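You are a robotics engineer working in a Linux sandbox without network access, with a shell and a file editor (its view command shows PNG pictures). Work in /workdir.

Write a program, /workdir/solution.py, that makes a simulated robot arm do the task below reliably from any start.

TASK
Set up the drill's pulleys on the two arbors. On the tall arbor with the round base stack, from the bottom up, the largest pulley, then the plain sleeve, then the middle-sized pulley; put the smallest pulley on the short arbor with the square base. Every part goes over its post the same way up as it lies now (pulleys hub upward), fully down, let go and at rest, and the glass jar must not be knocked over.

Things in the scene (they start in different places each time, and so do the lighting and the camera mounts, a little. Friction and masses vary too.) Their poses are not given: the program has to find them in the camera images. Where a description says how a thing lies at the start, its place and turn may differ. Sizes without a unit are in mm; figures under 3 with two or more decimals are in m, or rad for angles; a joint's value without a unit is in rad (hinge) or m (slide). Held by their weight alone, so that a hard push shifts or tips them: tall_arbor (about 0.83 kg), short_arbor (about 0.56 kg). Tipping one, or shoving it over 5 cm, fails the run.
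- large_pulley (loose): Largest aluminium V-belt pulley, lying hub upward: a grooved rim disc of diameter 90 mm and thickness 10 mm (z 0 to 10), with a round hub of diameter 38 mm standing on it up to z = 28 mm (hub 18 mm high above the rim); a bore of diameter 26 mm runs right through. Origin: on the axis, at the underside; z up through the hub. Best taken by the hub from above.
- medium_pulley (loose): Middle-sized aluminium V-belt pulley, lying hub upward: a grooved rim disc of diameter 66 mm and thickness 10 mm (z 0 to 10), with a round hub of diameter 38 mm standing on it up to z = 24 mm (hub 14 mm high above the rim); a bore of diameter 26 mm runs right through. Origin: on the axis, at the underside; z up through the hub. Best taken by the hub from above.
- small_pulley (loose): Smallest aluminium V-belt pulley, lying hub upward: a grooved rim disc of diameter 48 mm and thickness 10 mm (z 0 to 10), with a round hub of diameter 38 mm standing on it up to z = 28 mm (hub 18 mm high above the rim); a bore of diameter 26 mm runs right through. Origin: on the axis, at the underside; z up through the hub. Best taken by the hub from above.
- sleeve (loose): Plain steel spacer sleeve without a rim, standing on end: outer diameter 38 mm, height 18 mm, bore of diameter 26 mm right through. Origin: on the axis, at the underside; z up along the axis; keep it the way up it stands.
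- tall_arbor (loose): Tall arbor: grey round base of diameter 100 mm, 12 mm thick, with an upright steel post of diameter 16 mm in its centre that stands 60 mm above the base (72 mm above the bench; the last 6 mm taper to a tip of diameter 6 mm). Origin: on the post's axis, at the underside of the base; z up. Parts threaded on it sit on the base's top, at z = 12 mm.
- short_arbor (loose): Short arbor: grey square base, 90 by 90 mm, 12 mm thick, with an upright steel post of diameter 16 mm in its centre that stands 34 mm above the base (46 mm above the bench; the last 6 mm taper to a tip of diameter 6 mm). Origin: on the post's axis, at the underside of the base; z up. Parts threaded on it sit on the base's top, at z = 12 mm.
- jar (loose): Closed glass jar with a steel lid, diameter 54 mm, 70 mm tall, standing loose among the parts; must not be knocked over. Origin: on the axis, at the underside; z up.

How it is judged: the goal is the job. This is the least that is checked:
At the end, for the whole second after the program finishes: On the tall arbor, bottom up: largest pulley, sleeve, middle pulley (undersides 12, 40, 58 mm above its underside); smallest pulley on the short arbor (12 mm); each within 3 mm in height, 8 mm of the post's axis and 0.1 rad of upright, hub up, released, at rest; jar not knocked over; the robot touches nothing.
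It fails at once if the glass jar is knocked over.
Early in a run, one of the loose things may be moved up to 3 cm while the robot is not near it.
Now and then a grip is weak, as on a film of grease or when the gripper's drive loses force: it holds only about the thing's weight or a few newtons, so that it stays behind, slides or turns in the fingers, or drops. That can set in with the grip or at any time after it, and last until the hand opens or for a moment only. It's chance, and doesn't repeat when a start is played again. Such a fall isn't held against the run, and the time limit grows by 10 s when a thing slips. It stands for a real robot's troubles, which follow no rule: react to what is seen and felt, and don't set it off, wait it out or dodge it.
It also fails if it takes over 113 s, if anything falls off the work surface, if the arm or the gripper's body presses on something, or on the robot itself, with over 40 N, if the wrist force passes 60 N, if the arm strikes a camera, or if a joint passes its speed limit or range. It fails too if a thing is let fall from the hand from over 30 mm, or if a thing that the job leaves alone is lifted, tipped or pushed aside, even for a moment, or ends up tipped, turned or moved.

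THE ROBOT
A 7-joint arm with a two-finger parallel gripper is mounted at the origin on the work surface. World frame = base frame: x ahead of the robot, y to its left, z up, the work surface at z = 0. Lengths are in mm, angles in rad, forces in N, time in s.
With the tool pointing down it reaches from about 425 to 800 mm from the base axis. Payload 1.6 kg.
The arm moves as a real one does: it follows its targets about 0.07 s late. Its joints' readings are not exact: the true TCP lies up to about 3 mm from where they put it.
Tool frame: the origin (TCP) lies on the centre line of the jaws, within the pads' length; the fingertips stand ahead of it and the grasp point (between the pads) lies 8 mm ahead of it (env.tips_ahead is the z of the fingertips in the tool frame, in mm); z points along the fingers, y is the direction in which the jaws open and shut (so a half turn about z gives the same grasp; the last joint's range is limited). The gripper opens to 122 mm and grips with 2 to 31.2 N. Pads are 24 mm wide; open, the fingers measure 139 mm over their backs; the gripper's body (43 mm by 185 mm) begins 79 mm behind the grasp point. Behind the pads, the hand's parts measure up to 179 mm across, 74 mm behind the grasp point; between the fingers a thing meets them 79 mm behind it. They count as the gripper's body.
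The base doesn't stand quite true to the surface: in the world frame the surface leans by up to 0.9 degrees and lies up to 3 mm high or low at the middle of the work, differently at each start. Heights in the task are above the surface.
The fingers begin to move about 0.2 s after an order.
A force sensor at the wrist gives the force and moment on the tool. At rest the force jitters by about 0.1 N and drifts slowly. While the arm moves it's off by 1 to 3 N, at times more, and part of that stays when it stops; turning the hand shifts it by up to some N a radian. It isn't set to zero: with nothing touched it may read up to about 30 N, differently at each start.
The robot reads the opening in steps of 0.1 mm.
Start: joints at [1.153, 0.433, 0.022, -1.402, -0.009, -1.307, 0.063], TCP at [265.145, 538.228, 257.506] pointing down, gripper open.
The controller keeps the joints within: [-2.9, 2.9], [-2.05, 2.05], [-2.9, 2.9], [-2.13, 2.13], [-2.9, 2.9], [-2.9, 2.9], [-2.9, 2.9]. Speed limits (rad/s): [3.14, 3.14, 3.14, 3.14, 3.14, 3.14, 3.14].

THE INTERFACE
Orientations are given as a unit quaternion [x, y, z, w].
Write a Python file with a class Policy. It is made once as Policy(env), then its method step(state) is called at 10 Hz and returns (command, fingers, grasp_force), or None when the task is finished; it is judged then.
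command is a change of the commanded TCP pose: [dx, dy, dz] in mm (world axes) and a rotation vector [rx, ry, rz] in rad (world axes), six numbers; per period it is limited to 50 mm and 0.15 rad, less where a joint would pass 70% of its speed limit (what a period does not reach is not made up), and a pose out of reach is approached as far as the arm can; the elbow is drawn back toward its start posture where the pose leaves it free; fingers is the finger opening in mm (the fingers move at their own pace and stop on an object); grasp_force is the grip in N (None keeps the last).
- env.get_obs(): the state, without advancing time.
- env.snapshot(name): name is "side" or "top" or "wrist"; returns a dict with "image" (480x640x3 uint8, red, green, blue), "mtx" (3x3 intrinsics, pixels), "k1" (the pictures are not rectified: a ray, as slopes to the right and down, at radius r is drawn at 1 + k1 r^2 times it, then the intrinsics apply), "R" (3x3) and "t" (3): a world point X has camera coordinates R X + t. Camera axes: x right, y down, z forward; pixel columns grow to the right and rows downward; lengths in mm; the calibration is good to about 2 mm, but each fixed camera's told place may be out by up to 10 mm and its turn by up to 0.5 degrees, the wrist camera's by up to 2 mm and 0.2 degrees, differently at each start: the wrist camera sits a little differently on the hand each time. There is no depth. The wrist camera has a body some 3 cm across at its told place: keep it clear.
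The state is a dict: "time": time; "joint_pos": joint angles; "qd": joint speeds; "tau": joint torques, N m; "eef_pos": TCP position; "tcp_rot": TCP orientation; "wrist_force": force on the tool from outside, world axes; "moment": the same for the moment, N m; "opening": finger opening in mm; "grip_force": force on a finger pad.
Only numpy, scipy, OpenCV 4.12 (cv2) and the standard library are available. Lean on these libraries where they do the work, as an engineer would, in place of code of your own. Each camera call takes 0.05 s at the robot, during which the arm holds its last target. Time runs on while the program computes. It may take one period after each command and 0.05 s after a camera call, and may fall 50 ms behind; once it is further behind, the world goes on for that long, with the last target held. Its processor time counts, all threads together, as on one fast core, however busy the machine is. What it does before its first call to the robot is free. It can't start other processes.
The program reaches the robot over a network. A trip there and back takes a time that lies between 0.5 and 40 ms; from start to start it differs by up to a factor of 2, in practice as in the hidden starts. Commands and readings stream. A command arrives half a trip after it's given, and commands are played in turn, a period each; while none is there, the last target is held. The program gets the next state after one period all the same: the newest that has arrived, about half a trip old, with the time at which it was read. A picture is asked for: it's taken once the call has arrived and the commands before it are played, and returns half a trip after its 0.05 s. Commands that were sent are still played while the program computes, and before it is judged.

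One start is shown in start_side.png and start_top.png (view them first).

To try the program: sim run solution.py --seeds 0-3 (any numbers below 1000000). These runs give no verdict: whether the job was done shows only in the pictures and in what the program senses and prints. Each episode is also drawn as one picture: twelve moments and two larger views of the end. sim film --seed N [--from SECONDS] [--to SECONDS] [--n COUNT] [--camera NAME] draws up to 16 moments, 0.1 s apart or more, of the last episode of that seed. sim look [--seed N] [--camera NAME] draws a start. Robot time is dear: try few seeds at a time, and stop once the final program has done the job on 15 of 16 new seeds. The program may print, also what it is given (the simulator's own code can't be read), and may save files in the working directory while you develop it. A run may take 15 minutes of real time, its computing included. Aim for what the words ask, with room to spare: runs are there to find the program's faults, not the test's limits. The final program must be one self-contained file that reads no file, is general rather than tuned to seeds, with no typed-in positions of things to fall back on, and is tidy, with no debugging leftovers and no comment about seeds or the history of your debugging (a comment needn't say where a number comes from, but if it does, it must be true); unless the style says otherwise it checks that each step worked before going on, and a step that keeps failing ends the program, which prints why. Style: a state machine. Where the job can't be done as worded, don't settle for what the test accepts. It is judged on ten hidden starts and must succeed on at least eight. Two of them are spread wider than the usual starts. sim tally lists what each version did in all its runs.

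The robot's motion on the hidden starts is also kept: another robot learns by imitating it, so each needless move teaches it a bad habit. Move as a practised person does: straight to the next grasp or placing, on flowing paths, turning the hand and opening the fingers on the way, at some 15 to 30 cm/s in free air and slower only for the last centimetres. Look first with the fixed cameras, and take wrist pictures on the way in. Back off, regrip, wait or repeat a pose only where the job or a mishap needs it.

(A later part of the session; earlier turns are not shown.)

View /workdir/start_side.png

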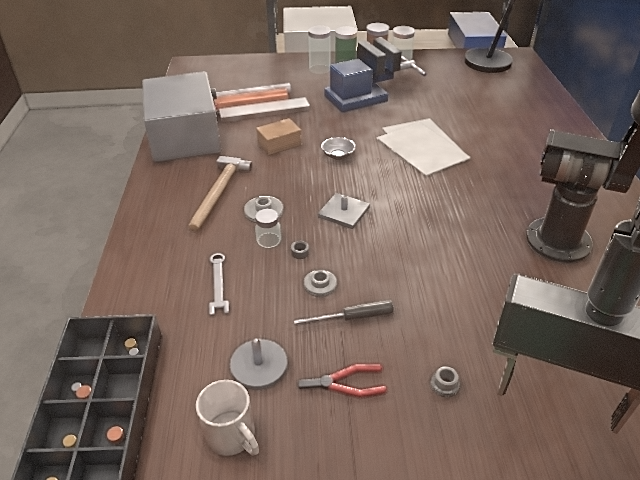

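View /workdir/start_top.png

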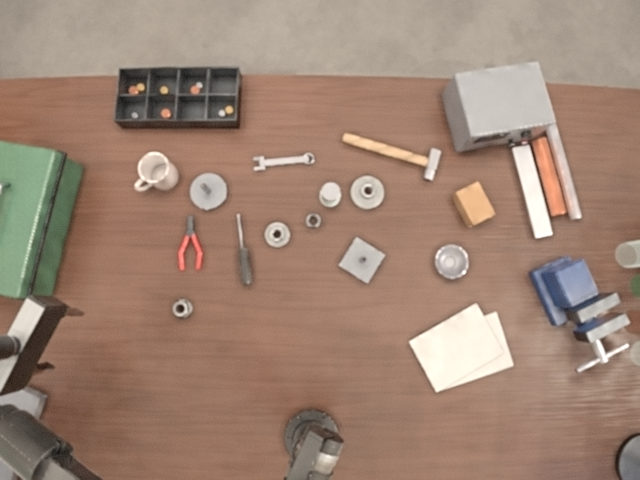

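```bash
cd /workdir; cat > solution.py <<'E'
"""Set up the drill's pulleys on their two arbors.

The top camera names the things and maps the clutter. The wrist camera measures each part and
arbor on the way in, and the part in the hand, by fitting the thing's known edges. Each part is
lowered until the wrist feels it seat, and is looked at again on the way out. Policy is the
state machine that does this. Lengths are in mm, angles in rad, forces in N, time in s.
"""
from collections import Counter, deque, namedtuple
from enum import Enum, auto

import cv2
import numpy as np
from numpy.lib.stride_tricks import sliding_window_view
from numpy.linalg import norm
from scipy.optimize import linear_sum_assignment
from scipy.signal import fftconvolve
from scipy.spatial import cKDTree
from scipy.spatial.transform import Rotation

cv2.setNumThreads(1)

# ---------------------------------------------------------------- the job
Shape = namedtuple("Shape", "radius thick core height")   # a disc or plate, and a hub or post on it
HUB_R, BORE_R = 19.0, 13.0
SHAPES = {
    "large_pulley": Shape(45, 10, HUB_R, 28),
    "medium_pulley": Shape(33, 10, HUB_R, 24),
    "small_pulley": Shape(24, 10, HUB_R, 28),
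    "sleeve": Shape(HUB_R, 18, HUB_R, 18),
    "tall_arbor": Shape(50, 12, 8, 72),
    "short_arbor": Shape(45, 12, 8, 46),                  # radius: half the side of the square
    "jar": Shape(27, 70, 27, 70),
}
Job = namedtuple("Job", "part arbor seat tips")   # underside above the arbor's; fingertips above the underside
JOBS = (
    Job("large_pulley", "tall_arbor", 12, 15.0),
    Job("sleeve", "tall_arbor", 40, 5.0),
    Job("medium_pulley", "tall_arbor", 58, 13.5),
    Job("small_pulley", "short_arbor", 12, 15.0),
)
PARTS = tuple(job.part for job in JOBS)

# ---------------------------------------------------------------- the robot, and how it is driven
PERIOD = 0.1
PAD_HALF, FINGER_THICK = 12.0, 8.5
BODY_HALF = (21.5, 92.5)
OPEN, SHUT, GRIP_FORCE = 56.0, 20.0, 25.0
INNER_REACH, OUTER_REACH = 410.0, 790.0
WRIST_RANGE = 2.3                   # turn of the hand either way from facing outward
CRUISE, NEAR_SPEED, ENTRY_SPEED, TOUCH_SPEED = 280.0, 120.0, 55.0, 20.0
ACCELERATION, TURN_RATE = 650.0, 1.1
TOUCH_FORCE, BLOCK_FORCE, BUMP_FORCE = 3.0, 7.0, 15.0
CLUTTER_HEIGHT, BULKY_HEIGHT = 45.0, 100.0    # allowed for things of unknown height, narrow and wide
SEARCH_SPAN = 54.0                  # the top camera's error, plus how far a thing may have been moved
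EDGE_ROUNDING = 0.3
EDGE_NOISE = 1.5                    # pixels
MAX_TRIES = 4
UP = np.array([0.0, 0.0, 1.0])


# ---------------------------------------------------------------- geometry
# A thing's pose is [x, y, z, lean about x, lean about y, turn], of the centre of its underside.
def upright(xy, z, turn=0.0):
    return np.array([xy[0], xy[1], z, 0.0, 0.0, turn])


def attitude(poses):
    """Rotation matrices of one pose or many."""
    lean, turn = poses[..., 3:] * [1, 1, 0], poses[..., 3:] * UP
    return (Rotation.from_rotvec(lean) * Rotation.from_rotvec(turn)).as_matrix()


def placed(points, poses):
    return points @ np.swapaxes(attitude(poses), -1, -2) + poses[..., None, :3]


def lean_of(axis):
    """The rotation vector that tips the vertical onto an axis."""
    return np.cross(UP, axis) / np.sinc(np.arccos(np.clip(axis[2], -0.99, 1)) / np.pi)


def hand_down(yaw):
    return Rotation.from_euler("xz", [np.pi, yaw])


def bearing(vector):
    return np.arctan2(vector[1], vector[0])


def wrapped(angle):
    return (angle + np.pi) % (2 * np.pi) - np.pi


def ease(fraction):
    fraction = np.clip(fraction, 0, 1)
    return fraction ** 2 * (3 - 2 * fraction)


def circle(count):
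    angles = np.arange(count) * 2 * np.pi / count
    return np.stack([np.cos(angles), np.sin(angles)], 1)


def lattice(*axes):
    return np.stack(np.meshgrid(*axes, indexing="ij"), -1).reshape(-1, len(axes)).astype(float)


def arc_lengths(points):
    return np.r_[0, np.cumsum(norm(np.diff(points, axis=0), axis=1))]


def rim(name, count, grow=0.0):
    """Points round the top of a thing's disc or plate, with their outward normals."""
    shape, normals, along = SHAPES[name], circle(count), 0
    if name == "short_arbor":
        normals = np.round(circle(4))[np.arange(count) * 4 // count]
        along = np.tile(np.linspace(-0.88, 0.88, count // 4), 4)[:, None] * normals[:, ::-1] * shape.radius
    points = normals * (shape.radius + grow) + along
    return np.c_[points, np.full(count, float(shape.thick))], np.c_[normals, np.zeros(count)]


def edges(name, count):
    """The edges of a thing's upward faces, with normals that point off the face."""
    found = [rim(name, count + count // 2, -EDGE_ROUNDING)]
    if name in PARTS:
        ring, top = np.c_[circle(count), np.zeros(count)], UP * SHAPES[name].height
        found.append((ring * (BORE_R + EDGE_ROUNDING) + top, -ring))
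        if name != "sleeve":
            found.append((ring * (HUB_R - EDGE_ROUNDING) + top, ring))
    return [np.vstack(column) for column in zip(*found)]


# ---------------------------------------------------------------- pictures
def sample(layer, pixels, mode=cv2.INTER_LINEAR):
    """The values of an image at (column, row) places."""
    places = pixels.astype(np.float32).reshape(len(pixels), -1, 2)
    found = cv2.remap(layer, places, None, mode, borderMode=cv2.BORDER_REPLICATE)
    return found.reshape(pixels.shape[:-1] + layer.shape[2:])


def redness(rgb):
    """High on the wooden bench, near zero on bare metal, whatever the brightness."""
    red, green = rgb[..., 0].astype(np.float32), rgb[..., 1].astype(np.float32)
    return (red - green) / (red + green + 10)


def wide_median(values, gain=1.0):
    coarse = np.clip(values[::4, ::4] * gain, 0, 255).astype(np.uint8)
    return cv2.resize(cv2.medianBlur(coarse, 25).astype(np.float32), values.shape[::-1]) / gain


def wide_mean(values, chosen):
    """The local mean of an image over the chosen pixels alone."""
    weight = chosen[::4, ::4] + np.float32(1e-4)
    total, count = (cv2.GaussianBlur(layer, (0, 0), 5) for layer in (values[::4, ::4] * weight, weight))
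    return cv2.resize(total / count, values.shape[::-1])


class Picture:
    """A snapshot with its camera model."""

    def __init__(self, shot):
        self.rgb = shot["image"]
        self.mtx, self.k1 = np.asarray(shot["mtx"]), float(shot["k1"])
        self.R, self.t = np.asarray(shot["R"]), np.asarray(shot["t"])
        self.eye = -self.R.T @ self.t

    def project(self, points):
        cam = points @ self.R.T + self.t
        slope = cam[..., :2] / np.maximum(cam[..., 2:], 1.0)
        r2 = np.minimum(slope[..., :1] ** 2 + slope[..., 1:] ** 2, 2.5)
        return slope * (1 + self.k1 * r2) * self.mtx.diagonal()[:2] + self.mtx[:2, 2]

    def slide(self, xy, z_from, z_to):
        """Follow the line of sight through (xy, z_from) to the height z_to."""
        return self.eye[:2] + (xy - self.eye[:2]) * (self.eye[2] - z_to) / (self.eye[2] - z_from)


class BenchMap:
    """A picture redrawn as a map of the bench, with the metal and the clutter marked."""

    CELL, LEVEL = 2.5, 10.0

    def __init__(self, picture, corner, size):
        self.picture, self.corner = picture, np.asarray(corner, float)
        self.grid = np.moveaxis(np.mgrid[:size[0], :size[1]], 0, -1) * self.CELL + self.corner
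        self.pixels = picture.project(np.dstack([self.grid, np.full(size, self.LEVEL)]))
        rgb = sample(picture.rgb, self.pixels)
        self.light = cv2.cvtColor(rgb, cv2.COLOR_RGB2GRAY).astype(np.float32)
        red, yellow = (cv2.GaussianBlur(redness(channels), (0, 0), 0.6) for channels in (rgb, rgb[..., 1:]))
        glow = self.light / (wide_median(self.light) + 1)
        pale = (glow > 1.27) | ((glow > 1.03) & (yellow > wide_median(yellow, 800) + 0.03))
        is_wood = (abs(red / np.median(red[::4, ::4]) - 1) < 0.5) & ~pale
        tint = red / np.maximum(wide_mean(red, is_wood), 0.03)
        self.metal = np.clip((0.9 - tint) / 0.6, 0, 1)
        odd = (tint < 0.6) | (tint > 1.7) | pale
        self.clutter = cv2.blur(odd.astype(np.float32), (3, 3)) > 0.5

    def rings(self, layer, xy, radii):
        points = xy + np.multiply.outer(np.asarray(radii, float), circle(32))
        return sample(layer, (points - self.corner)[..., ::-1] / self.CELL)

    def outline_kernel(self, name, turn):
        """Weights that reward metal just inside a thing's outline and wood just outside it."""
        radius = SHAPES[name].radius + (3 if name == "jar" else 0.5)
        n = int((radius * (1.42 if name == "short_arbor" else 1) + 10) / self.CELL)
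        x, y = np.mgrid[-n:n + 1, -n:n + 1] * self.CELL
        size = np.hypot(x, y)
        if name == "short_arbor":
            size = np.maximum(abs(x * np.cos(turn) + y * np.sin(turn)), abs(y * np.cos(turn) - x * np.sin(turn)))
        inside, outside = (np.clip(1 - abs(size - radius - offset) / 3.5, 0, 1) for offset in (-3.5, 4.5))
        return (inside / inside.sum() - outside / outside.sum()).astype(np.float32)

    def face_match(self, name, xy):
        """How well the inside of an outline suits the thing: a dark bore, a plain lid, or a plate with a post."""
        top = self.picture.slide(xy, 20, self.LEVEL)
        middle = self.rings(self.light, top, [2, 5]).mean()
        bore = middle / (np.median(self.rings(self.light, top, [15, 17])) + 1)
        if name == "sleeve":
            against_wood = middle / (np.median(self.rings(self.light, xy, [30])) + 1)
            return np.clip((1 - max(bore, against_wood)) / 0.15, 0, 1)
        if name in PARTS:
            return np.clip((1 - bore) / 0.4, 0, 1)
        radii = np.arange(2, 19, 4) if name == "jar" else np.arange(18, SHAPES[name].radius - 3, 3)
        face = self.rings(self.light, xy, radii) + 1
        rough = abs(face / np.median(face) - 1)
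        if name == "jar":
            plain = np.clip([1.25 - 4 * np.percentile(rough, 80), 4 * bore - 1.5], 0, 1).prod()
        else:
            post = np.percentile(self.rings(self.light, xy, [3, 6, 9]), 25) / np.median(face)
            plain = np.clip([1.25 - 7 * np.percentile(rough, 65), (1.08 - post) / 0.12, 5 * bore - 1], 0, 1).prod()
        return plain * self.rings(self.metal, xy, radii).mean()

    def isolation(self, name, xy):
        """Low for a patch of metal that is only a corner of something bigger."""
        reach = SHAPES[name].radius * (1.42 if name == "short_arbor" else 1) + (6 if name == "jar" else 0)
        return np.clip(1.1 - 1.5 * self.rings(self.metal, xy, [reach + 7, reach + 11]).mean(), 0.4, 1)

    def candidates(self, name):
        """The likeliest places of a thing within the arm's range, best first, as (score, xy, turn)."""
        square = name == "short_arbor"
        match = fftconvolve(self.metal, self.outline_kernel("tall_arbor" if square else name, 0.0), "same")
        reach = norm(self.grid, axis=2)
        match[(reach < INNER_REACH - 70) | (reach > OUTER_REACH + 50)] = 0
        peaks = np.argwhere((match == cv2.dilate(match, np.ones((11, 11)))) & (match > 0.15))
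        turns = np.arange(18 if square else 1) * np.pi / 36
        kernels = np.stack([self.outline_kernel(name, turn) for turn in turns])
        found = []
        for cell in sorted(peaks, key=lambda peak: -match[tuple(peak)])[:12]:
            patch = cv2.getRectSubPix(self.metal, (kernels.shape[1] + 6,) * 2, cell[::-1].astype(float))
            fits = np.tensordot(kernels, sliding_window_view(patch, kernels.shape[1:]), ((1, 2), (2, 3)))
            best = np.unravel_index(fits.argmax(), fits.shape)
            xy = self.grid[tuple(cell)] + (np.array(best[1:]) - 3) * self.CELL
            score = fits[best] * (0.2 + 0.8 * self.face_match(name, xy)) * self.isolation(name, xy)
            level = 55.0 if name == "jar" else self.LEVEL
            found.append((score, self.picture.slide(xy, self.LEVEL, level), turns[best[0]]))
        return sorted(found, key=lambda candidate: -candidate[0])

    def identify(self):
        """Give each thing a place of its own so that the scores add up best; {name: pose}."""
        sites, table = [], {}
        for row, name in enumerate(SHAPES):
            for candidate in self.candidates(name):
                near = [k for k, site in enumerate(sites) if norm(site - candidate[1]) < 28]
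                if not near:
                    sites.append(candidate[1])
                table.setdefault((row, near[0] if near else len(sites) - 1), candidate)
        scores = np.zeros((len(SHAPES), len(sites)))
        for key, candidate in table.items():
            scores[key] = candidate[0]
        chosen = [key for key in zip(*linear_sum_assignment(scores, maximize=True)) if scores[key] > 0.2]
        return {list(SHAPES)[key[0]]: upright(table[key][1], 0.0, table[key][2]) for key in chosen}


def top_map(env):
    return BenchMap(Picture(env.snapshot("top")), (100, -650), (320, 520))


class Fit(namedtuple("Fit", "pose sigma support seen")):
    """A fitted pose; the share of the visible edge that bears it out, and the share that is visible."""

    @property
    def good(self):
        return self.support > 0.6 and self.seen > 0.2


class WristView(Picture):
    """A wrist picture that knows where the hand was and what the hand hides."""

    def __init__(self, shot, mount, opening):
        super().__init__(shot)
        self.tool_rot = self.R.T @ mount[0]
        self.tool_pos = self.eye - self.tool_rot @ mount[1]
        grey = cv2.cvtColor(self.rgb, cv2.COLOR_RGB2GRAY).astype(np.float32)
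        self.red = cv2.GaussianBlur(redness(self.rgb), (0, 0), 1.2)
        self.layers = cv2.merge([cv2.GaussianBlur(cv2.log(grey + 25), (0, 0), 0.8), 4 * self.red])
        self.grain = self.edge_grain()
        self.hidden = np.zeros(grey.shape, np.uint8)
        cv2.rectangle(self.hidden, (0, 0), (grey.shape[1] - 1, grey.shape[0] - 1), 1, 9)
        finger = opening / 2 + np.array([-1.5, FINGER_THICK + 2])
        for box in (((-14, 14), finger, (-70, 21)), ((-14, 14), -finger, (-70, 21)), ((0, 23), (-95, 95), (-80, -64))):
            self.hide(lattice(*box) @ self.tool_rot.T + self.tool_pos)

    def edge_grain(self):
        """Edge strength times (cos, sin) of twice the edge's direction, at half size."""
        half = cv2.resize(self.layers, None, fx=0.5, fy=0.5, interpolation=cv2.INTER_AREA)
        gx, gy = cv2.Sobel(half, -1, 1, 0), cv2.Sobel(half, -1, 0, 1)
        xx, yy, xy = (product[..., 0] + product[..., 1] for product in (gx * gx, gy * gy, gx * gy))
        total = xx + yy + 1e-6
        gain = 1 / (total + 0.8 * np.sqrt(total))
        return cv2.GaussianBlur(cv2.merge([(xx - yy) * gain, 2 * xy * gain]), (0, 0), 0.7)

    def hide(self, solid):
        """Leave out the pixels that a convex solid covers."""
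        cv2.fillConvexPoly(self.hidden, cv2.convexHull(np.round(self.project(solid)).astype(np.int32)), 1)

    def hide_part(self, name, pose):
        shape = SHAPES[name]
        for radius, top in ((shape.radius, shape.thick), (shape.core, shape.height)):
            rings = [np.c_[circle(24) * (radius + 2), np.full(24, z)] for z in (-1, top + 1)]
            self.hide(placed(np.vstack(rings), pose))

    def is_open(self, pixels):
        return sample(self.hidden, pixels, cv2.INTER_NEAREST) == 0

    def clutter_near(self, xy):
        """Points of the bench round a place that something lies on."""
        bench = BenchMap(self, xy - 120, (96, 96))
        return bench.grid[bench.clutter & self.is_open(bench.pixels) & (norm(bench.grid - xy, axis=2) < 70)]

    def outline(self, name, pose, count, core_top):
        """Edge points not behind what stands on the thing; their pixels and normals in the picture."""
        points, normals = edges(name, count)
        eye = attitude(pose).T @ (self.eye - pose[:3])
        top = core_top or SHAPES[name].height
        rise = np.linspace(0.1, 1, 10)[:, None] * (top - points[:, 2]) / (eye[2] - points[:, 2])
        sight = points[:, :2] + rise[..., None] * (eye[:2] - points[:, :2])
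        free = (points[:, 2] >= top) | (norm(sight, axis=2).min(0) > SHAPES[name].core + 1.5)
        points, normals = points[free], normals[free]
        pixels = self.project(placed(points, pose))
        tangents = self.project(placed(points + 0.1 * np.cross(UP, normals), pose)) - pixels
        return points, pixels, tangents[:, ::-1] * [-1, 1] / (norm(tangents, axis=1, keepdims=True) + 1e-9)

    def best_of(self, name, poses, core_top=None, on_wood=False):
        """The pose that suits the picture best: edges in place and, if asked for, wood all round."""
        points, _, across = self.outline(name, np.median(poses, axis=0), 16, core_top)
        pixels = self.project(placed(points, poses))
        grain, is_open = sample(self.grain, pixels / 2 - 0.25), self.is_open(pixels)
        match = grain[..., 0] * (across[:, 0] ** 2 - across[:, 1] ** 2) + grain[..., 1] * 2 * across.prod(1)
        score = (match * is_open).sum(1) / (is_open.sum(1) + 0.15 * len(points))
        if on_wood:
            inner, outer = (self.project(placed(rim(name, 12, grow)[0], poses)) for grow in (-3, 6))
            is_open = self.is_open(inner) & self.is_open(outer)
            contrast = np.clip((sample(self.red, outer) - sample(self.red, inner)) / 0.05, -1, 1)
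            score += 0.3 * (contrast * is_open).sum(1) / (is_open.sum(1) + 2)
        return poses[score.argmax()]

    def refine(self, name, pose, prior, sigma, core_top=None):
        """Pull a nearby pose onto the picture's edges, given a prior pose and its uncertainty."""
        nudges = np.diag([0.1] * 3 + [0.002] * 3)
        for reach in (4.0, 2.5, 2.5):
            points, pixels, across = self.outline(name, pose, 40, core_top)
            offsets = np.arange(-reach - 1, reach + 1.1, 0.5)
            strips = pixels[:, None] + offsets[:, None] * across[:, None]
            is_open = self.is_open(strips).all(1)
            profile = sample(self.layers, strips)
            to_light, to_red = np.moveaxis(profile[:, 2:] - profile[:, :-2], -1, 0)
            strength = np.hypot(np.where(to_light < 0, 1, 0.6) * to_light, np.maximum(to_red, 0))
            peak = strength[:, 1:-1].argmax(1) + 1
            before, at, after = (strength[np.arange(len(peak)), peak + k] for k in (-1, 0, 1))
            used = is_open & (at > 0.03) & (at >= before) & (at >= after)
            if used.sum() < 12:
                return Fit(pose, sigma, 0.0, is_open.mean())
            found = (offsets[peak + 1] + 0.25 * (before - after) / np.minimum(before - 2 * at + after, -1e-6))[used]
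            moved = self.project(placed(points, pose + nudges)) - pixels
            jacobian = ((moved * across).sum(2).T / nudges.diagonal())[used]
            step = np.zeros(6)
            for _ in range(6):
                misfit = found - jacobian @ step
                weight = np.minimum(at[used] / 0.12, 1) / (1 + (3 * misfit / reach) ** 2) ** 2 / EDGE_NOISE ** 2
                information = jacobian.T * weight @ jacobian + np.diag(sigma ** -2.0)
                step = np.linalg.solve(information, jacobian.T * weight @ found + (prior - pose) / sigma ** 2)
            pose = pose + step
        support = (abs(misfit) < 1.5).sum() / is_open.sum()
        return Fit(pose, np.sqrt(np.linalg.inv(information).diagonal()), support, is_open.mean())

    def raised(self, poses, rises):
        """Each pose at several heights, all at the same place in the picture."""
        ray = self.eye - np.median(poses, axis=0)[:3] - 15 * UP
        return (poses + np.outer(rises, np.r_[ray / ray[2], 0, 0, 0])[:, None]).reshape(-1, 6)

    def locate(self, name, guess, span, sigma_z, taken=(), core_top=None):
        """Find a thing within a span of a guess, but not at the places that other things take."""
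        pose, square = guess, name == "short_arbor"
        steps = np.arange(-span, span + 0.1, 3.0)
        poses = guess + lattice(steps, steps, [0], [0], [0], [0])
        poses = poses[norm(poses - guess, axis=1) <= span]
        for xy in taken:
            poses = poses[norm(poses[:, :2] - xy, axis=1) > 22]
        if len(poses):
            pose = self.best_of(name, poses, core_top, on_wood=core_top is None)
        steps = np.arange(-3, 3.1, 1.5)
        poses = pose + lattice(steps, steps, [0], [0], [0], np.arange(-2, 3) * 0.05 if square else [0])
        pose = self.best_of(name, self.raised(poses, np.linspace(-1.5, 1.5, 5) * sigma_z), core_top)
        sigma = np.array([50, 50, sigma_z, 0.003, 0.003, 0.3 if square else 0.001])
        return self.refine(name, pose, guess, sigma, core_top)

    def locate_leaning(self, name, guess):
        """Fit a part that lies near a pose but may lean on something."""
        steps, leans = np.arange(-9, 9.1, 3), np.arange(-0.45, 0.46, 0.15)
        poses = upright(guess, guess[2]) + lattice(steps, steps, [0], leans, leans, [0])
        middle = UP * SHAPES[name].height * 0.7
        poses[:, :3] += middle - attitude(poses) @ middle
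        pose = self.best_of(name, self.raised(poses, [0, 8, 16]))
        return self.refine(name, pose, pose, np.array([20, 20, 10, 0.2, 0.2, 0.001]))

    def in_hand(self, name, hold):
        """Fit the held part, which may have slid or turned between the pads since it was at `hold`."""
        base, axis = self.tool_pos + self.tool_rot @ hold.base, self.tool_rot @ hold.axis
        last = np.r_[base, lean_of(axis), 0]
        tries = lattice(np.arange(-4, 4.1, 2), [-2, 0, 2], np.arange(-3, 12.1, 3), np.arange(-0.6, 0.61, 0.15))
        poses = np.tile(last, (len(tries), 1))
        poses[:, 3:5] += np.outer(tries[:, 3], self.tool_rot[:2, 1])
        middle = UP * (SHAPES[name].height - 5)
        poses[:, :3] += tries[:, :3] @ self.tool_rot.T + attitude(last) @ middle - attitude(poses) @ middle
        pose = self.best_of(name, poses)
        fit = self.refine(name, pose, pose, np.array([10, 10, 5, 0.1, 0.1, 0.001]))
        if norm(fit.pose[3:5] - last[3:5]) < 0.12:
            start = np.r_[fit.pose[:3] + (attitude(fit.pose) - attitude(last)) @ middle, last[3:]]
            fit = self.refine(name, start, last, np.array([10, 10, 4, 0.003, 0.003, 0.001]))
        return fit


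class Hold(namedtuple("Hold", "base axis")):
    """A held part's underside and axis in the tool frame."""

    @classmethod
    def of(cls, pose, tool_pos, tool_rot):
        return cls(tool_rot.T @ (pose[:3] - tool_pos), tool_rot.T @ attitude(pose)[:, 2])


# ---------------------------------------------------------------- what is known of the bench
class Scene:
    """The things' poses and the clutter round them."""

    def __init__(self, bench, mapped):
        self.mapped = mapped                  # poses as the top camera gave them
        self.poses = dict(mapped)
        self.first_fits = {}                  # the wrist camera's first measurement of each thing
        clutter = bench.clutter.copy()
        for name, pose in mapped.items():
            outline = placed(rim(name, 32, 14 if name == "jar" else 7)[0], pose)
            cells = (bench.picture.slide(outline[:, :2], 40 if name == "jar" else bench.LEVEL, bench.LEVEL)
                     - bench.corner) / bench.CELL
            cover = cv2.fillConvexPoly(np.zeros(clutter.shape, np.uint8), np.round(cells[:, ::-1]).astype(np.int32), 1)
            clutter &= cover == 0
        clutter = cv2.morphologyEx(clutter.astype(np.uint8), cv2.MORPH_OPEN, np.ones((2, 2)))
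        bulky = cv2.morphologyEx(clutter, cv2.MORPH_OPEN, cv2.getStructuringElement(cv2.MORPH_ELLIPSE, (25, 25)))
        self.clutter, self.bulky = (cKDTree(bench.grid[cv2.morphologyEx(mask, cv2.MORPH_GRADIENT, np.ones((2, 2))) > 0])
                                    for mask in (clutter, bulky))

    def map_error(self, name=None):
        """Where things are, less where the top camera put them: by the named thing, unless that was moved."""
        errors = {seen: fit.pose[:2] - self.mapped[seen][:2] for seen, fit in self.first_fits.items()}
        usual = np.median(list(errors.values()), axis=0) if errors else np.zeros(2)
        return errors[name] if name in errors and norm(errors[name] - usual) < 9 else usual

    def level(self, xy):
        """The bench's height at a place and its uncertainty, from a plane through the things measured."""
        middle = np.mean([pose[:2] for pose in self.mapped.values()], axis=0)
        information, pull = np.diag(np.array([3.5, 0.01, 0.01]) ** -2), np.zeros(3)
        for fit in self.first_fits.values():
            row, weight = np.r_[1, fit.pose[:2] - middle], 1 / (fit.sigma[2] ** 2 + 1.5)
            information, pull = information + weight * np.outer(row, row), pull + weight * row * fit.pose[2]
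        row = np.r_[1, xy[:2] - middle]
        gain = np.linalg.solve(information, row)
        return gain @ pull, np.sqrt(gain @ row + 1.5 ** 2)

    def record(self, name, fit):
        """Take a measurement in, and let it correct the things not yet measured."""
        self.poses[name] = fit.pose
        self.first_fits.setdefault(name, fit)
        for other in self.mapped.keys() - self.first_fits.keys():
            xy = self.mapped[other][:2] + self.map_error()
            self.poses[other] = upright(xy, self.level(xy)[0], self.mapped[other][5])

    def places(self, *except_for):
        return [pose[:2] for name, pose in self.poses.items() if name not in except_for]

    def highest(self, points, reach, carried=None):
        """The top of the highest thing within a distance of some points."""
        points = np.atleast_2d(points)[:, :2]
        tops = [self.level(points[len(points) // 2])[0]]
        for tree, height in ((self.clutter, CLUTTER_HEIGHT), (self.bulky, BULKY_HEIGHT)):
            if tree.query(points - self.map_error())[0].min() < reach:
                tops.append(tops[0] + height)
        for name, pose in self.poses.items():
            shape, gap = SHAPES[name], norm(points - pose[:2], axis=1).min() - reach
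            if name != carried and gap < shape.radius * (1.42 if name == "short_arbor" else 1):
                tops.append(pose[2] + (shape.height if gap < shape.core else shape.thick))
        return max(tops)

    def grasp_costs(self, name, yaws, seen_clutter):
        """For each turn of the hand over a part, how close the fingers and the body come to other things."""
        xy, error = self.poses[name][:2], self.map_error(name)
        hands = np.c_[np.tile(xy, (len(yaws), 1)), np.zeros((len(yaws), 3)), yaws]
        backs = OPEN / 2 + FINGER_THICK
        fingers = placed(lattice([-PAD_HALF, 0, PAD_HALF], [-backs, -OPEN / 2, OPEN / 2, backs], [0]), hands)[..., :2]
        body = placed(lattice([-BODY_HALF[0], BODY_HALF[0]], np.linspace(-1, 1, 7) * BODY_HALF[1], [0]), hands)[..., :2]
        solids = [placed(rim(other, 48, 5 * (other == "jar"))[0], pose)[:, :2]
                  for other, pose in self.poses.items() if other != name]
        gaps = np.minimum(self.clutter.query(fingers - error)[0],
                          cKDTree(np.vstack(solids + [seen_clutter])).query(fingers)[0]).min(1)
        body_gaps = self.bulky.query(body - error)[0].min(1)
        return 5 * np.clip(1 - gaps / 22, 0, 1) ** 2 + 1.5 * np.clip(1 - body_gaps / 25, 0, 1)

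    def route(self, start, end, carried_radius):
        """A gentle arc between two places that stays within reach and takes no load over the jar."""
        along = np.linspace(0, 1, 61)[:, None]
        aside = (end - start)[::-1] * [1, -1]
        inner, outer = min(INNER_REACH, norm(start), norm(end)), max(OUTER_REACH, norm(start), norm(end))

        def cost(points):
            reach = norm(points, axis=1)
            fault = 10 * max(inner - reach.min(), reach.max() - outer, 0)
            if carried_radius:
                gaps = norm(points - self.poses["jar"][:2], axis=1)
                fault += 4 * max(min(carried_radius + SHAPES["jar"].radius + 25, gaps[0], gaps[-1]) - gaps.min(), 0)
            return arc_lengths(points)[-1] + fault

        return min((start + (end - start) * along + aside * bow * 4 * along * (1 - along)
                    for bow in np.linspace(-0.5, 0.5, 41)), key=cost)


# ---------------------------------------------------------------- motion
def line(start, end):
    return np.linspace(start, end, int(norm(end - start) / 1.5) + 2)


def arch(route, z_start, z_travel, z_end):
    """Points that curve up from one end of a route, follow it and curve down to the other end."""
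    lengths = arc_lengths(route)
    total = lengths[-1]
    leg, u = min(90.0, total / 2), np.linspace(0, 1, 41)
    if z_start < z_travel:
        run = np.r_[leg * u ** 2, np.linspace(leg, total - leg, 100)]
        z = np.r_[z_travel - (z_travel - z_start) * (1 - u) ** 2, np.full(100, z_travel)]
    else:
        run = np.linspace(0, total - leg, 140)
        z = z_travel + (z_start - z_travel) * np.linspace(1, 0, 140) ** 1.5
    run, z = np.r_[run, total - leg * (1 - u) ** 2], np.r_[z, z_travel - (z_travel - z_end) * u ** 2]
    return np.c_[np.interp(run, lengths, route[:, 0]), np.interp(run, lengths, route[:, 1]), z]


class Path:
    """Legs of (name, points, top speed) run as one flowing move; the hand turns along the leg "arch"."""

    def __init__(self, legs, rot_from, rot_to):
        points = np.vstack([leg[1] for leg in legs])
        caps = np.concatenate([np.full(len(leg[1]), leg[2]) for leg in legs])
        lengths = arc_lengths(points)
        even = np.linspace(0, lengths[-1], int(lengths[-1]) + 3)
        self.points = np.stack([np.interp(even, lengths, column) for column in points.T], 1)
        self.caps = np.interp(even, lengths, caps)
        self.indices = np.arange(len(even))
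        ends = np.interp(lengths[np.cumsum([len(leg[1]) for leg in legs]) - 1], even, self.indices)
        self.spans = {leg[0]: span for leg, span in zip(legs, zip(np.r_[0, ends[:-1]], ends))}
        self.at, self.speed = 0.0, 0.0
        self.set_turn(rot_from, rot_to, *self.spans.get("arch", (0, self.indices[-1])))

    def set_turn(self, rot_from, rot_to, first, last):
        """Spread the hand's turn between two indices, and work out the speed allowed at each point."""
        self.rot_from, self.turn = rot_from, (rot_to * rot_from.inv()).as_rotvec()
        self.turned = ease((self.indices - first) / max(last - first, 1))
        self.lengths = arc_lengths(self.points) + 1e-6 * self.indices
        heading = np.gradient(self.points, self.lengths, axis=0)
        bend = np.convolve(norm(np.gradient(heading, self.lengths, axis=0), axis=1), np.ones(3) / 3, "same")
        spin = np.gradient(self.turned, self.lengths) * norm(self.turn)
        allowed = np.minimum.reduce([self.caps, np.sqrt(ACCELERATION / (bend + 1e-9)), TURN_RATE / (spin + 1e-9)])
        allowed[-1] = 0
        braking = 2 * ACCELERATION * self.lengths
        self.allowed = np.sqrt(np.maximum(np.minimum.accumulate((allowed ** 2 + braking)[::-1])[::-1] - braking, 0))

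    def steer(self, shift, rot_to, within):
        """Move the rest of the path by a shift and aim at a new attitude, both within a distance."""
        last = min(self.at + max(within, 1.0), self.indices[-1])
        self.points = self.points + np.outer(ease((self.indices - self.at) / max(last - self.at, 1e-3)), shift)
        self.set_turn(self.pose()[1], rot_to, self.at, last)

    def left(self, leg):
        """About how far it is to the end of a leg."""
        return self.spans[leg][1] - self.at

    @property
    def finished(self):
        return self.at >= self.indices[-1]

    def pose(self):
        position = np.array([np.interp(self.at, self.indices, column) for column in self.points.T])
        return position, Rotation.from_rotvec(self.turn * np.interp(self.at, self.indices, self.turned)) * self.rot_from

    def advance(self, brake=False):
        """The pose one period further on."""
        covered, tick = np.interp(self.at, self.indices, self.lengths), PERIOD / 10
        for _ in range(10):
            allowed = max(np.interp(covered, self.lengths, self.allowed), 8.0)
            if brake:
                allowed = min(allowed, max(self.speed - 2 * ACCELERATION * tick, 0))
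            self.speed = min(self.speed + ACCELERATION * tick, allowed)
            covered += self.speed * tick
        self.at = np.interp(covered, self.lengths, self.indices)
        return self.pose()


class Arm:
    """Turns wanted poses into commands, trimming out the arm's sag and friction, and keeps its readings."""

    LAG = np.array([0.3, 0.55, 0.15])       # how the last three wanted poses show in the newest reading

    def __init__(self, state):
        self.wanted, self.wanted_rot = np.array(state["eef_pos"], float), Rotation.from_quat(state["tcp_rot"])
        self.sent, self.sent_rot = self.wanted, self.wanted_rot
        self.trail = deque([(self.wanted, self.wanted_rot)] * 3, 3)
        self.trim, self.trim_rot = np.zeros(3), np.zeros(3)
        self.forces = deque(maxlen=7)
        self.fingers = OPEN
        self.read(state)

    def read(self, state):
        self.pos, self.rot = np.array(state["eef_pos"], float), Rotation.from_quat(state["tcp_rot"])
        self.opening, self.grip = state["opening"], state["grip_force"]
        self.force = np.array(state["wrist_force"], float)
        self.forces.append(self.force)

    def usual_force(self):
        return np.median(self.forces, axis=0)

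    @property
    def yaw(self):
        return bearing(self.wanted_rot.apply([1, 0, 0]))

    def command(self, position=None, rot=None, touching=False):
        """The order for one period; with no pose given, the hand stays where it is."""
        positions = np.array([pose[0] for pose in self.trail])
        if not touching:
            speed = abs(positions[2] - positions[0]) / (2 * PERIOD)
            gain = 0.03 + 0.22 / (1 + (speed / 40) ** 2)
            self.trim = np.clip(self.trim + gain * np.clip(self.LAG @ positions - self.pos, -5, 5), -15, 15)
            off = self.LAG @ [(pose[1] * self.rot.inv()).as_rotvec() for pose in self.trail]
            self.trim_rot = np.clip(self.trim_rot + 0.06 * np.clip(off, -0.01, 0.01), -0.03, 0.03)
        if position is not None:
            self.wanted, self.wanted_rot = position, rot or self.wanted_rot
        self.trail.append((self.wanted, self.wanted_rot))
        move = self.wanted + self.trim - self.sent
        turn = (Rotation.from_rotvec(self.trim_rot) * self.wanted_rot * self.sent_rot.inv()).as_rotvec()
        move, turn = move * min(1, 45 / (norm(move) + 1e-9)), turn * min(1, 0.14 / (norm(turn) + 1e-9))
        self.sent, self.sent_rot = self.sent + move, Rotation.from_rotvec(turn) * self.sent_rot
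        return np.r_[move, turn], self.fingers, GRIP_FORCE


# ---------------------------------------------------------------- the state machine
class State(Enum):
    SURVEY = auto()       # name and place the things with the top camera
    APPROACH = auto()     # fly to the part, measuring it on the way in
    DESCEND = auto()      # measure it close up and bring the fingers round the hub
    GRIP = auto()
    CARRY = auto()        # fly to the post, measuring it and the part in the hand
    THREAD = auto()       # lower the part over the post until it seats
    RELEASE = auto()
    CHECK = auto()        # leave, and see on the way out that the part is seated
    FIND_PART = auto()    # recovery: the part is not where it should be
    FIND_POST = auto()    # recovery: the arbor was not seen, or the part did not go down
    FINISH = auto()
    STOPPED = auto()


class Policy:
    """Each state is a generator: it yields one command per period and returns the next state."""

    def __init__(self, env):
        self.env, self.tips_ahead = env, env.tips_ahead
        self.handlers = {
            State.SURVEY: self.survey, State.APPROACH: self.approach, State.DESCEND: self.descend,
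            State.GRIP: self.grip, State.CARRY: self.carry, State.THREAD: self.thread,
            State.RELEASE: self.release, State.CHECK: self.check, State.FIND_PART: self.find_part,
            State.FIND_POST: self.find_post, State.FINISH: self.finish,
        }
        self.state, self.running = State.SURVEY, self.survey()
        self.arm = self.scene = self.mount = self.home = None
        self.path = self.goal = self.hold = None
        self.jobs = deque(JOBS)
        self.setbacks = Counter()

    def step(self, state):
        self.arm = self.arm or Arm(state)
        self.arm.read(state)
        while self.state is not State.STOPPED:
            try:
                return next(self.running)
            except StopIteration as end:
                self.state = end.value
                if self.state is not State.STOPPED:
                    self.running = self.handlers[self.state]()
        return None

    @property
    def job(self):
        return self.jobs[0]

    def setback(self, why, remedy):
        """Go to the state that mends a failed step, unless that step keeps failing."""
        step = (self.job.part, self.state)
        self.setbacks[step] += 1
        if self.setbacks[step] >= MAX_TRIES:
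            print(f"stopped: {why} ({self.state.name} failed {MAX_TRIES} times)")
            return State.STOPPED
        print(f"{why}; going to {remedy.name}")
        return remedy

    # ------------------------------------------------------------ seeing and feeling
    def look(self):
        return WristView(self.env.snapshot("wrist"), self.mount, self.arm.opening)

    def would_see(self, name):
        """Whether a thing lies clear of the hand in the wrist picture, and not far from under the camera."""
        ahead, aside, depth = self.arm.wanted_rot.inv().apply(self.scene.poses[name][:3] - self.arm.wanted)
        if self.hold and abs(aside) < 70:
            return ahead > 25
        return ahead > SHAPES[name].radius - 45 and abs(aside) < 0.5 * (depth - self.mount[1][2])

    def measure_part(self, view, span):
        """Update the pose of the job's part; whether it was seen."""
        name, scene = self.job.part, self.scene
        guess = scene.poses[name]
        sigma_z = 2.5 if name in scene.first_fits else scene.level(guess)[1]
        fit = view.locate(name, guess, span, sigma_z, scene.places(name) if span > 10 else ())
        if fit.good:
            scene.record(name, fit)
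        return fit.good

    def measure_post(self, view, span):
        """Update the hold and the arbor's pose; whether the arbor, or the pulley lying on it, was seen."""
        job, scene = self.job, self.scene
        held = view.in_hand(job.part, self.hold)
        if held.good:
            self.hold = Hold.of(held.pose, view.tool_pos, view.tool_rot)
        base, axis = view.tool_pos + view.tool_rot @ self.hold.base, view.tool_rot @ self.hold.axis
        view.hide_part(job.part, np.r_[base, lean_of(axis), 0])
        stack = [other for other in JOBS if other.arbor == job.arbor and other.seat < job.seat]
        arbor = scene.poses[job.arbor]
        if stack:
            lowest = stack[0]
            post_top = SHAPES[job.arbor].height - lowest.seat
            fit = view.locate(lowest.part, scene.poses[lowest.part], span, 1.0, core_top=post_top)
            if fit.good:
                shift = np.r_[fit.pose[:2] - scene.poses[lowest.part][:2], np.zeros(4)]
                for name in [job.arbor] + [other.part for other in stack]:
                    scene.poses[name] = scene.poses[name] + shift
        else:
            sigma_z = 1.5 if job.arbor in scene.first_fits else scene.level(arbor)[1]
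            fit = view.locate(job.arbor, arbor, span, sigma_z, scene.places(job.arbor, job.part))
            if fit.good:
                scene.record(job.arbor, fit)
        return fit.good

    def holding(self):
        return abs(self.arm.opening - 2 * HUB_R) < 3

    def bumped(self):
        return norm(self.arm.force - self.arm.usual_force()) > BUMP_FORCE

    # ------------------------------------------------------------ planning
    def yaw_choices(self, xy):
        """The turns of the hand that the wrist allows at a place, and how much turning each one takes."""
        changes = np.arange(-24, 25) * np.pi / 36
        outward = wrapped(self.arm.yaw - bearing(self.arm.wanted)) + changes - (bearing(xy) - bearing(self.arm.wanted))
        allowed = abs(outward) < WRIST_RANGE
        return self.arm.yaw + changes[allowed], (0.5 * abs(changes) + 0.1 * outward ** 2)[allowed]

    def grasp_goal(self, keep_yaw=None, seen_clutter=np.zeros((0, 2))):
        """The hand's pose round the job's part, turned so that the fingers have room."""
        job, pose = self.job, self.scene.poses[self.job.part]
        yaws, effort = self.yaw_choices(pose)
        if keep_yaw is not None:
            yaws, effort = np.r_[keep_yaw, yaws], np.r_[0, 0.7 + 0.5 * abs(wrapped(yaws - keep_yaw))]
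        elif job.arbor not in self.scene.first_fits:
            to_arbor = bearing(self.scene.poses[job.arbor] - pose)
            effort = effort + np.maximum(-np.cos(yaws - to_arbor) - 0.2, 0)     # the camera should not trail
        yaw = yaws[(effort + self.scene.grasp_costs(job.part, yaws, seen_clutter)).argmin()]
        lean = Rotation.from_rotvec(pose[3:] * [1, 1, 0])
        return pose[:3] + lean.apply(UP) * (job.tips + self.tips_ahead), lean * hand_down(yaw)

    def seat_goal(self, yaw):
        """The hand's pose that has the held part upright and fully down on its post."""
        rot = hand_down(yaw)
        rot = Rotation.from_rotvec(-lean_of(rot.apply(self.hold.axis))) * rot
        return self.scene.poses[self.job.arbor][:3] + UP * self.job.seat - rot.apply(self.hold.base), rot

    def goal_yaw(self):
        return bearing(self.goal[1].apply([1, 0, 0]))

    def plan(self, goal, gate_z, last_legs):
        """Make a path up, across and down to a height over the goal, followed by the given legs."""
        start, scene = self.arm.wanted, self.scene
        carried = self.job.part if self.hold else None
        below = self.hold.base[2] if carried else self.tips_ahead
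        radius = max(SHAPES[carried].radius if carried else 0, OPEN / 2 + FINGER_THICK + 2)
        route = scene.route(start[:2], goal[0][:2], radius if carried else 0)
        clear_z = max(start[2], scene.highest(start, radius + 25, carried) + 8 + below)
        if carried:
            clear_z = max(clear_z, start[2] + 10)
        travel_z = max(scene.highest(route, radius + 35, carried) + 22 + below, gate_z + (18 if carried else 45))
        if norm(goal[0][:2] - start[:2]) < 25:
            travel_z = max(clear_z, gate_z)
            middle = line(np.r_[start[:2], clear_z], np.r_[goal[0][:2], gate_z])
        else:
            middle = arch(route, clear_z, travel_z, gate_z)
        legs = [("rise", line(start, np.r_[start[:2], clear_z]), 200.0), ("arch", middle, CRUISE)]
        self.goal, self.path = goal, Path(legs + last_legs, self.arm.wanted_rot, goal[1])

    def plan_approach(self):
        goal = self.grasp_goal()
        top = self.scene.poses[self.job.part][2] + SHAPES[self.job.part].height
        gate_z = max(top + 24, self.scene.highest(goal[0], OPEN / 2 + 22, self.job.part) + 8) + self.tips_ahead
        hub = goal[0] - goal[1].apply(UP) * (SHAPES[self.job.part].height - self.job.tips + 4)
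        self.plan(goal, gate_z, [("down", line(np.r_[goal[0][:2], gate_z], hub), NEAR_SPEED),
                                 ("hub", line(hub, goal[0]), ENTRY_SPEED)])

    def plan_carry(self):
        yaws, effort = self.yaw_choices(self.scene.poses[self.job.arbor])
        goal = self.seat_goal(yaws[effort.argmin()])
        tip = SHAPES[self.job.arbor].height - self.job.seat
        gate, post, slow, seat, end = (goal[0] + UP * rise for rise in (tip + 12, tip - 6, 7, 2, -5))
        self.plan(goal, gate[2], [("enter", line(gate, post), ENTRY_SPEED), ("post", line(post, slow), NEAR_SPEED),
                                  ("slow", line(slow, seat), 2 * TOUCH_SPEED), ("seat", line(seat, end), TOUCH_SPEED)])

    def steer(self, goal, within):
        self.path.steer(goal[0] - self.goal[0], goal[1], within)
        self.goal = goal

    # ------------------------------------------------------------ moves that the states share
    def brake(self):
        while self.path and not self.path.finished and self.path.speed > 0:
            yield self.arm.command(*self.path.advance(brake=True))
        self.path = None

    def follow(self):
        """Run the path to its end; whether that went without a bump."""
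        while not self.path.finished:
            if self.bumped():
                return False
            yield self.arm.command(*self.path.advance())
        return True

    def rise_to(self, z):
        start, rot = self.arm.wanted, self.arm.wanted_rot
        self.path = Path([("rise", line(start, np.r_[start[:2], max(z, start[2])]), 200.0)], rot, rot)
        while not self.path.finished:
            yield self.arm.command(*self.path.advance())
        self.path = None

    def fly_to(self, position, rot):
        self.plan((position, rot), position[2], [])
        yield from self.follow()
        self.path = None

    def stay(self, periods):
        for _ in range(periods):
            yield self.arm.command()

    def open_fingers(self):
        """Whether the fingers came clear of a hub in good time."""
        self.arm.fingers, self.hold = OPEN, None
        for _ in range(15):
            if self.arm.opening > 2 * HUB_R + 5:
                return True
            yield self.arm.command(touching=True)
        return False

    def lose_part(self):
        """Note where the part left the hand, and stop."""
        name, base = self.job.part, self.arm.pos + self.arm.rot.apply(self.hold.base)
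        self.scene.poses[name] = upright(base, self.scene.level(base)[0])
        self.arm.fingers, self.hold = OPEN, None
        yield from self.brake()

    # ------------------------------------------------------------ the states
    def survey(self):
        if self.mount is None:
            wrist, rot = Picture(self.env.snapshot("wrist")), self.arm.rot.as_matrix()
            self.mount = wrist.R @ rot, rot.T @ (wrist.eye - self.arm.pos)
            self.home = self.arm.wanted, self.arm.wanted_rot
        bench = top_map(self.env)
        mapped = bench.identify()
        missing = [name for name in SHAPES if name not in mapped]
        if missing:
            yield from self.stay(3)
            return self.setback(f"the top camera does not show {', '.join(missing)}", State.SURVEY)
        self.scene = Scene(bench, mapped)
        return State.APPROACH

    def approach(self):
        if self.path is None:
            self.plan_approach()
        name, seen = self.job.part, False
        while not seen or self.path.left("arch") > 5:
            left = self.path.left("arch")
            if not seen and (left < 75 or left < 140 and self.would_see(name)):
                view = self.look()
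                seen = self.measure_part(view, SEARCH_SPAN)
                if seen:
                    view.hide_part(name, self.scene.poses[name])
                    self.steer(self.grasp_goal(self.goal_yaw(), view.clutter_near(self.scene.poses[name][:2])), left)
                elif left < 60:
                    yield from self.brake()
                    return self.setback(f"{name} is not where it was", State.FIND_PART)
            if self.bumped():
                self.path = None
                return self.setback(f"the hand met something on the way to {name}", State.FIND_PART)
            yield self.arm.command(*self.path.advance())
        return State.DESCEND

    def descend(self):
        name, rest = self.job.part, self.arm.usual_force()
        if not self.measure_part(self.look(), 6):
            yield from self.brake()
            return self.setback(f"{name} is not under the hand", State.FIND_PART)
        pose = self.scene.poses[name]
        self.steer((pose[:3] + attitude(pose)[:, 2] * (self.job.tips + self.tips_ahead), self.goal[1]),
                   self.path.left("down"))
        while not self.path.finished:
            if self.arm.force[2] - rest[2] > BLOCK_FORCE:
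                self.path = None
                return self.setback(f"the fingers met something beside {name}", State.FIND_PART)
            yield self.arm.command(*self.path.advance())
        return State.GRIP

    def grip(self):
        self.arm.fingers, self.path = SHUT, None
        for _ in range(15):
            before = self.arm.opening
            yield self.arm.command(touching=self.arm.opening < OPEN - 3)
            if self.holding() and (self.arm.grip > GRIP_FORCE / 2 or abs(self.arm.opening - before) < 0.3):
                self.hold = Hold.of(self.scene.poses[self.job.part], self.arm.pos, self.arm.rot.as_matrix())
                self.hold.base[1] = 0
                return State.CARRY
            if self.arm.opening < 2 * HUB_R - 5:
                break
        return self.setback(f"the fingers did not close on the hub of {self.job.part}", State.FIND_PART)

    def carry(self):
        self.plan_carry()
        job, seen = self.job, False
        while self.path.left("arch") > 3:
            if not self.holding():
                yield from self.lose_part()
                return self.setback(f"{job.part} slipped from the fingers", State.FIND_PART)
            if self.bumped():
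                self.path = None
                return self.setback(f"{job.part} met something on the way", State.FIND_POST)
            left = self.path.left("arch")
            if not seen and self.path.left("rise") < 0 and 30 < left < 140 and self.would_see(job.arbor):
                seen = self.measure_post(self.look(), SEARCH_SPAN)
                self.steer(self.seat_goal(self.goal_yaw()), left)
            yield self.arm.command(*self.path.advance())
        return State.THREAD

    def thread(self):
        job, path = self.job, self.path
        span = 9 if job.arbor in self.scene.first_fits else SEARCH_SPAN
        seen = self.measure_post(self.look(), span)
        goal = self.seat_goal(self.goal_yaw())
        if not seen or norm(goal[0] - self.goal[0]) > 8 or (goal[1] * self.goal[1].inv()).magnitude() > 0.1:
            yield from self.brake()
            if seen:
                return self.setback(f"{job.part} is not over its post", State.CARRY)
            return self.setback(f"{job.arbor} is not under the hand", State.FIND_POST)
        self.steer(goal, path.left("arch") + 10)
        rest, waited = self.arm.usual_force(), 0
        while True:
            if not self.holding():
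                self.arm.fingers = OPEN
                yield from self.brake()
                print(f"{job.part} slipped from the fingers over its post")
                return State.RELEASE
            push, rise = self.arm.force[2] - rest[2], self.arm.pos[2] - goal[0][2]
            if rise < 6 and push > TOUCH_FORCE:
                return State.RELEASE
            if push > BLOCK_FORCE:
                self.path = None
                return self.setback(f"{job.part} stopped {rise:.0f} mm short of its seat", State.FIND_POST)
            if path.finished:
                waited += 1
                if waited > 3:
                    return State.RELEASE
            elif rise > 12:
                rest = self.arm.usual_force() if abs(push) < 2 else rest
            yield self.arm.command(*path.advance(), touching=rise < 3 or path.left("enter") < 0)

    def release(self):
        self.path = None
        self.arm.wanted = np.r_[self.arm.wanted[:2], max(self.arm.wanted[2], self.arm.pos[2] - 0.5)]
        if not (yield from self.open_fingers()):
            return self.setback("the fingers do not open", State.RELEASE)
        return State.CHECK

    def check(self):
        job, scene = self.jobs.popleft(), self.scene
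        arbor = scene.poses[job.arbor]
        seated = scene.poses[job.part] = upright(arbor, arbor[2] + job.seat)
        look_z = seated[2] + SHAPES[job.part].height + self.tips_ahead + 6
        if self.jobs:
            self.plan_approach()
        else:
            start, rot = self.arm.wanted, self.arm.wanted_rot
            self.path = Path([("rise", line(start, np.r_[start[:2], max(look_z + 45, start[2])]), 200.0)], rot, rot)
        while self.arm.wanted[2] < look_z and not self.path.finished:
            yield self.arm.command(*self.path.advance())
        for _ in range(2):
            fit = self.look().locate(job.part, seated, 6, 3.0, core_top=SHAPES[job.part].height)
            if fit.good and norm(fit.pose[:2] - seated[:2]) < 8 and abs(fit.pose[2] - seated[2]) < 4.5:
                scene.poses[job.part] = fit.pose
                return State.APPROACH if self.jobs else State.FINISH
            yield self.arm.command(*self.path.advance())
        self.jobs.appendleft(job)
        yield from self.brake()
        return self.setback(f"{job.part} is not seated", State.FIND_PART)

    def find_part(self):
        job, scene = self.job, self.scene
        yield from self.open_fingers()
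        xy = scene.poses[job.part][:2]
        yield from self.rise_to(scene.highest(self.arm.wanted, 60) + 45 + self.tips_ahead)
        if norm(xy - self.arm.wanted[:2]) > 40:
            yield from self.fly_to(np.r_[xy, scene.level(xy)[0] + 125], hand_down(self.arm.yaw))
        guess = upright(xy, scene.level(xy)[0])
        fit = self.look().locate(job.part, guess, 90, 4.0, scene.places(job.part))
        if fit.good:
            scene.record(job.part, fit)
            return State.APPROACH
        yield from self.stay(3)
        return self.setback(f"{job.part} is not in view", State.FIND_PART)

    def find_post(self):
        job, scene = self.job, self.scene
        arbor = scene.poses[job.arbor]
        z = max(scene.highest(arbor, 130, job.part), arbor[2] + SHAPES[job.arbor].height) + 25 + self.hold.base[2]
        yield from self.rise_to(z)
        back = self.arm.wanted_rot.apply([self.mount[1][0], 0, 0])
        yield from self.fly_to(np.r_[arbor[:2] - back[:2], z], self.arm.wanted_rot)
        if not self.holding() or self.measure_post(self.look(), 1.5 * SEARCH_SPAN):
            return State.CARRY
        return self.setback(f"{job.arbor} is not in view", State.FIND_POST)

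    def finish(self):
        yield from self.follow()
        yield from self.stay(1)
        print("all four parts are seated")
        return State.STOPPED
E
cat > dbg_tail.py <<'E'


# ---- development logging wrapper
import pickle, hashlib, time as _t
np.set_printoptions(precision=1, suppress=True, linewidth=200)
_P = Policy
_LOG = dict(log=[], pics=[], fits=[])
def _wrap(fn):
    f = getattr(WristView, fn)
    def g(self, name, *a, **k):
        t = _t.process_time(); r = f(self, name, *a, **k)
        _LOG['fits'].append(dict(k=len(_LOG['pics'])-1, fn=fn, name=name, a=[tuple(x) if isinstance(x, Hold) else x for x in a], kw=k, r=tuple(r), dt=_t.process_time()-t, tool=(self.tool_pos, self.tool_rot), hidden=np.packbits(self.hidden)))
        return r
    setattr(WristView, fn, g)
for _f in ('locate', 'in_hand', 'locate_leaning'): _wrap(_f)
class _Env:
    def __init__(s, env, p): s.env, s.p, s.tips_ahead = env, p, env.tips_ahead
    def snapshot(s, n):
        r = s.env.snapshot(n); _LOG['pics'].append((n, r, s.p.now, s.p.state.name, s.p.arm.opening)); return r
    def get_obs(s): return s.env.get_obs()
class Policy(_P):
    def __init__(s, env): super().__init__(_Env(env, s))
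    def dump(s):
        h = hashlib.md5([p for p in _LOG['pics'] if p[0] == 'top'][0][1]['t'].tobytes()).hexdigest()[:6]
        _LOG['mount'] = s.mount
        pickle.dump(_LOG, open(f'/workdir/data/r{h}.pkl', 'wb')); print('log', h)
    def setback(s, why, remedy): print('t=%.1f' % s.now, end=' '); return super().setback(why, remedy)
    def step(s, st):
        s.now = st['time']; t = _t.process_time()
        try: c = super().step(st)
        except Exception: s.dump(); raise
        _LOG['log'].append((st, s.state.name, s.arm.wanted.copy(), s.arm.trim.copy(), None if s.goal is None else s.goal[0], _t.process_time()-t, s.arm.yaw))
        if c is None: s.dump()
        return c
E
cat > run.sh <<'E'
cat solution.py dbg_tail.py > dbg.py; sim run dbg.py --seeds $1
E
cat > ana.py <<'E'
import sys
from util import *
from solution import *
from plot import plot
np.set_printoptions(precision=1,suppress=True,linewidth=200)
d=load(f'data/r{sys.argv[1]}.pkl');L=d['log'];outs=[]
for f in d['fits']:
    n,sh,t,st,op=d['pics'][f['k']];r=Fit(*f['r']);ex=''
    if f['fn']=='in_hand': ex=str(Hold.of(r.pose,*f['tool']).base)+' was '+str(f['a'][0][0])
    else: ex='d '+str((r.pose-f['a'][0])[:3])
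    print('%5.1f %-9s %-8s %-13s'%(t,st,f['fn'],f['name']),r.pose[:3],(r.pose[3:5]*57.3),r.sigma[:3],'sup %.2f seen %.2f dt %.3f'%(r.support,r.seen,f['dt']),ex)
    v=WristView(sh,d['mount'],op);im=sh['image'].copy();im[np.unpackbits(f['hidden']).reshape(480,640)>0,2]+=40
    for q in v.outline(f['name'],r.pose,24,f['kw'].get('core_top'))[1]: cv2.circle(im,tuple(np.round(q).astype(int)),1,(0,255,0) if r.good else (255,0,0),-1)
    u=np.clip(v.project(r.pose[:3]+[0,0,15]).astype(int),125,[515,355]);im=im[u[1]-125:u[1]+125,u[0]-125:u[0]+125].copy();cv2.putText(im,'%.1f %s'%(t,st),(2,14),0,.5,(255,255,0));outs.append(im)
outs+=[outs[0]*0]*(-len(outs)%7);save('m.png',np.vstack([np.hstack(outs[i:i+7]) for i in range(0,len(outs),7)]))
t=np.array([l[0]['time'] for l in L]);m=np.array([l[0]['eef_pos'] for l in L]);w=np.array([l[2] for l in L]);F=np.array([l[0]['wrist_force'] for l in L])
pred=w.copy();pred[3:]=.3*w[:-3]+.55*w[1:-2]+.15*w[2:-1]
for i in range(1,len(L)):
    if L[i][1]!=L[i-1][1]: print('%.1f'%t[i],L[i][1],'pos-goal',m[i]-L[i-1][4] if L[i-1][4] is not None else '','F',F[i]-np.median(F,0),'op %.1f g %.1f'%(L[i][0]['opening'],L[i][0]['grip_force']),'trim',L[i][3])
plot('m1.png',t,[('z',np.c_[m[:,2],w[:,2]]),('speed',np.r_[0,norm(np.diff(m,axis=0),axis=1)/np.diff(t)]),('err',np.clip(m-pred,-8,8)),('F',F-np.median(F,0)),('open/grip',[[min(l[0]['opening'],60),l[0]['grip_force']] for l in L]),('yaw,j7',[[l[6],l[0]['joint_pos'][6]] for l in L])],H=220)
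print('cpu max',sorted(round(l[5],3) for l in L)[-5:])
E
cat > t7.py <<'E'
from util import *
from solution import *
import time
c=dict(load('data/pcd4149.pkl')['top']);S=[]
for s in range(100,180):
  c['image']=cv2.imread(f'data/top{s}.png')[...,::-1].copy()
  t=time.time();o=BenchMap(Picture(c),(100,-650),(320,520));I=o.identify();sc=Scene(o,I);t=time.time()-t;row=[]
  for n in SHAPES:
    C=o.candidates(n)
    row.append((max(k[0] for k in C if norm(k[1]-I[n][:2])<1),max([0]+[k[0] for k in C if min(norm(k[1]-j[:2]) for j in I.values())>28]),max([0]+[k[0] for k in C if norm(k[1]-I[n][:2])>28])))
    if row[-1][0]-row[-1][1]<.2 or row[-1][0]-row[-1][2]<.05: print(s,n,np.round(row[-1],2))
  S.append(row)
S=np.array(S);print(t,list(SHAPES),S[...,0].min(0).round(2),S[...,1].max(0).round(2),S[...,2].max(0).round(2),sep='\n')
E
python3 t7.py && bash run.sh 0
```

```text
109 jar [0.54 0.41 0.41]
152 short_arbor [0.37 0.15 0.47]
173 jar [0.51 0.38 0.38]
0.12728357315063477
['large_pulley', 'medium_pulley', 'small_pulley', 'sleeve', 'tall_arbor', 'short_arbor', 'jar']
[0.51 0.65 0.62 0.59 0.56 0.37 0.46]
[0.28 0.12 0.4  0.16 0.28 0.22 0.41]
[0.28 0.36 0.6  0.55 0.48 0.51 0.41]
seed 0: stopped at 5.66 s: the program stopped with an error, or used up its computing time (5.66 s, 0.12 s of it while the program computed)
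  peaks (forces smoothed over 0.04 s; joint_speed as a share of its limit): {'wrist_N': 4.51, 'joint_speed': 0.26}
  printed:
    Traceback (most recent call last):
      File "/workdir/dbg.py", line 1089, in step
        try: c = super().step(st)
                 ~~~~~~~~~~~~^^^^
      File "/workdir/dbg.py", line 699, in step
        return next(self.running)
      File "/workdir/dbg.py", line 971, in thread
        seen = self.measure_post(self.look(), span)
      File "/workdir/dbg.py", line 744, in measure_post
        held = view.in_hand(job.part, self.hold)
      File "/workdir/dbg.py", line 1070, in g
        t = _t.process_time(); r = f(self, name, *a, **k)
                                   ~^^^^^^^^^^^^^^^^^^^^^
      File "/workdir/dbg.py", line 425, in in_hand
        poses[:, :3] += tries[:, :3] @ self.tool_rot.T + attitude(last) @ middle - attitude(poses) @ middle
                                                         ~~~~~~~~^^^^^^
      File "/workdir/dbg.py", line 69, in attitude
        lean, turn = poses[..., 3:] * [1, 1, 0], poses[..., 3:] * UP
                     ~~~~~~~~~~~~~~~^~~~~~~~~~~
    ValueError: operands could not be broadcast together with shapes (4,) (3,) 
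    log 23e874
seed 0 drawn, picture: /workdir/pics/film_7_0.png
1 run
```

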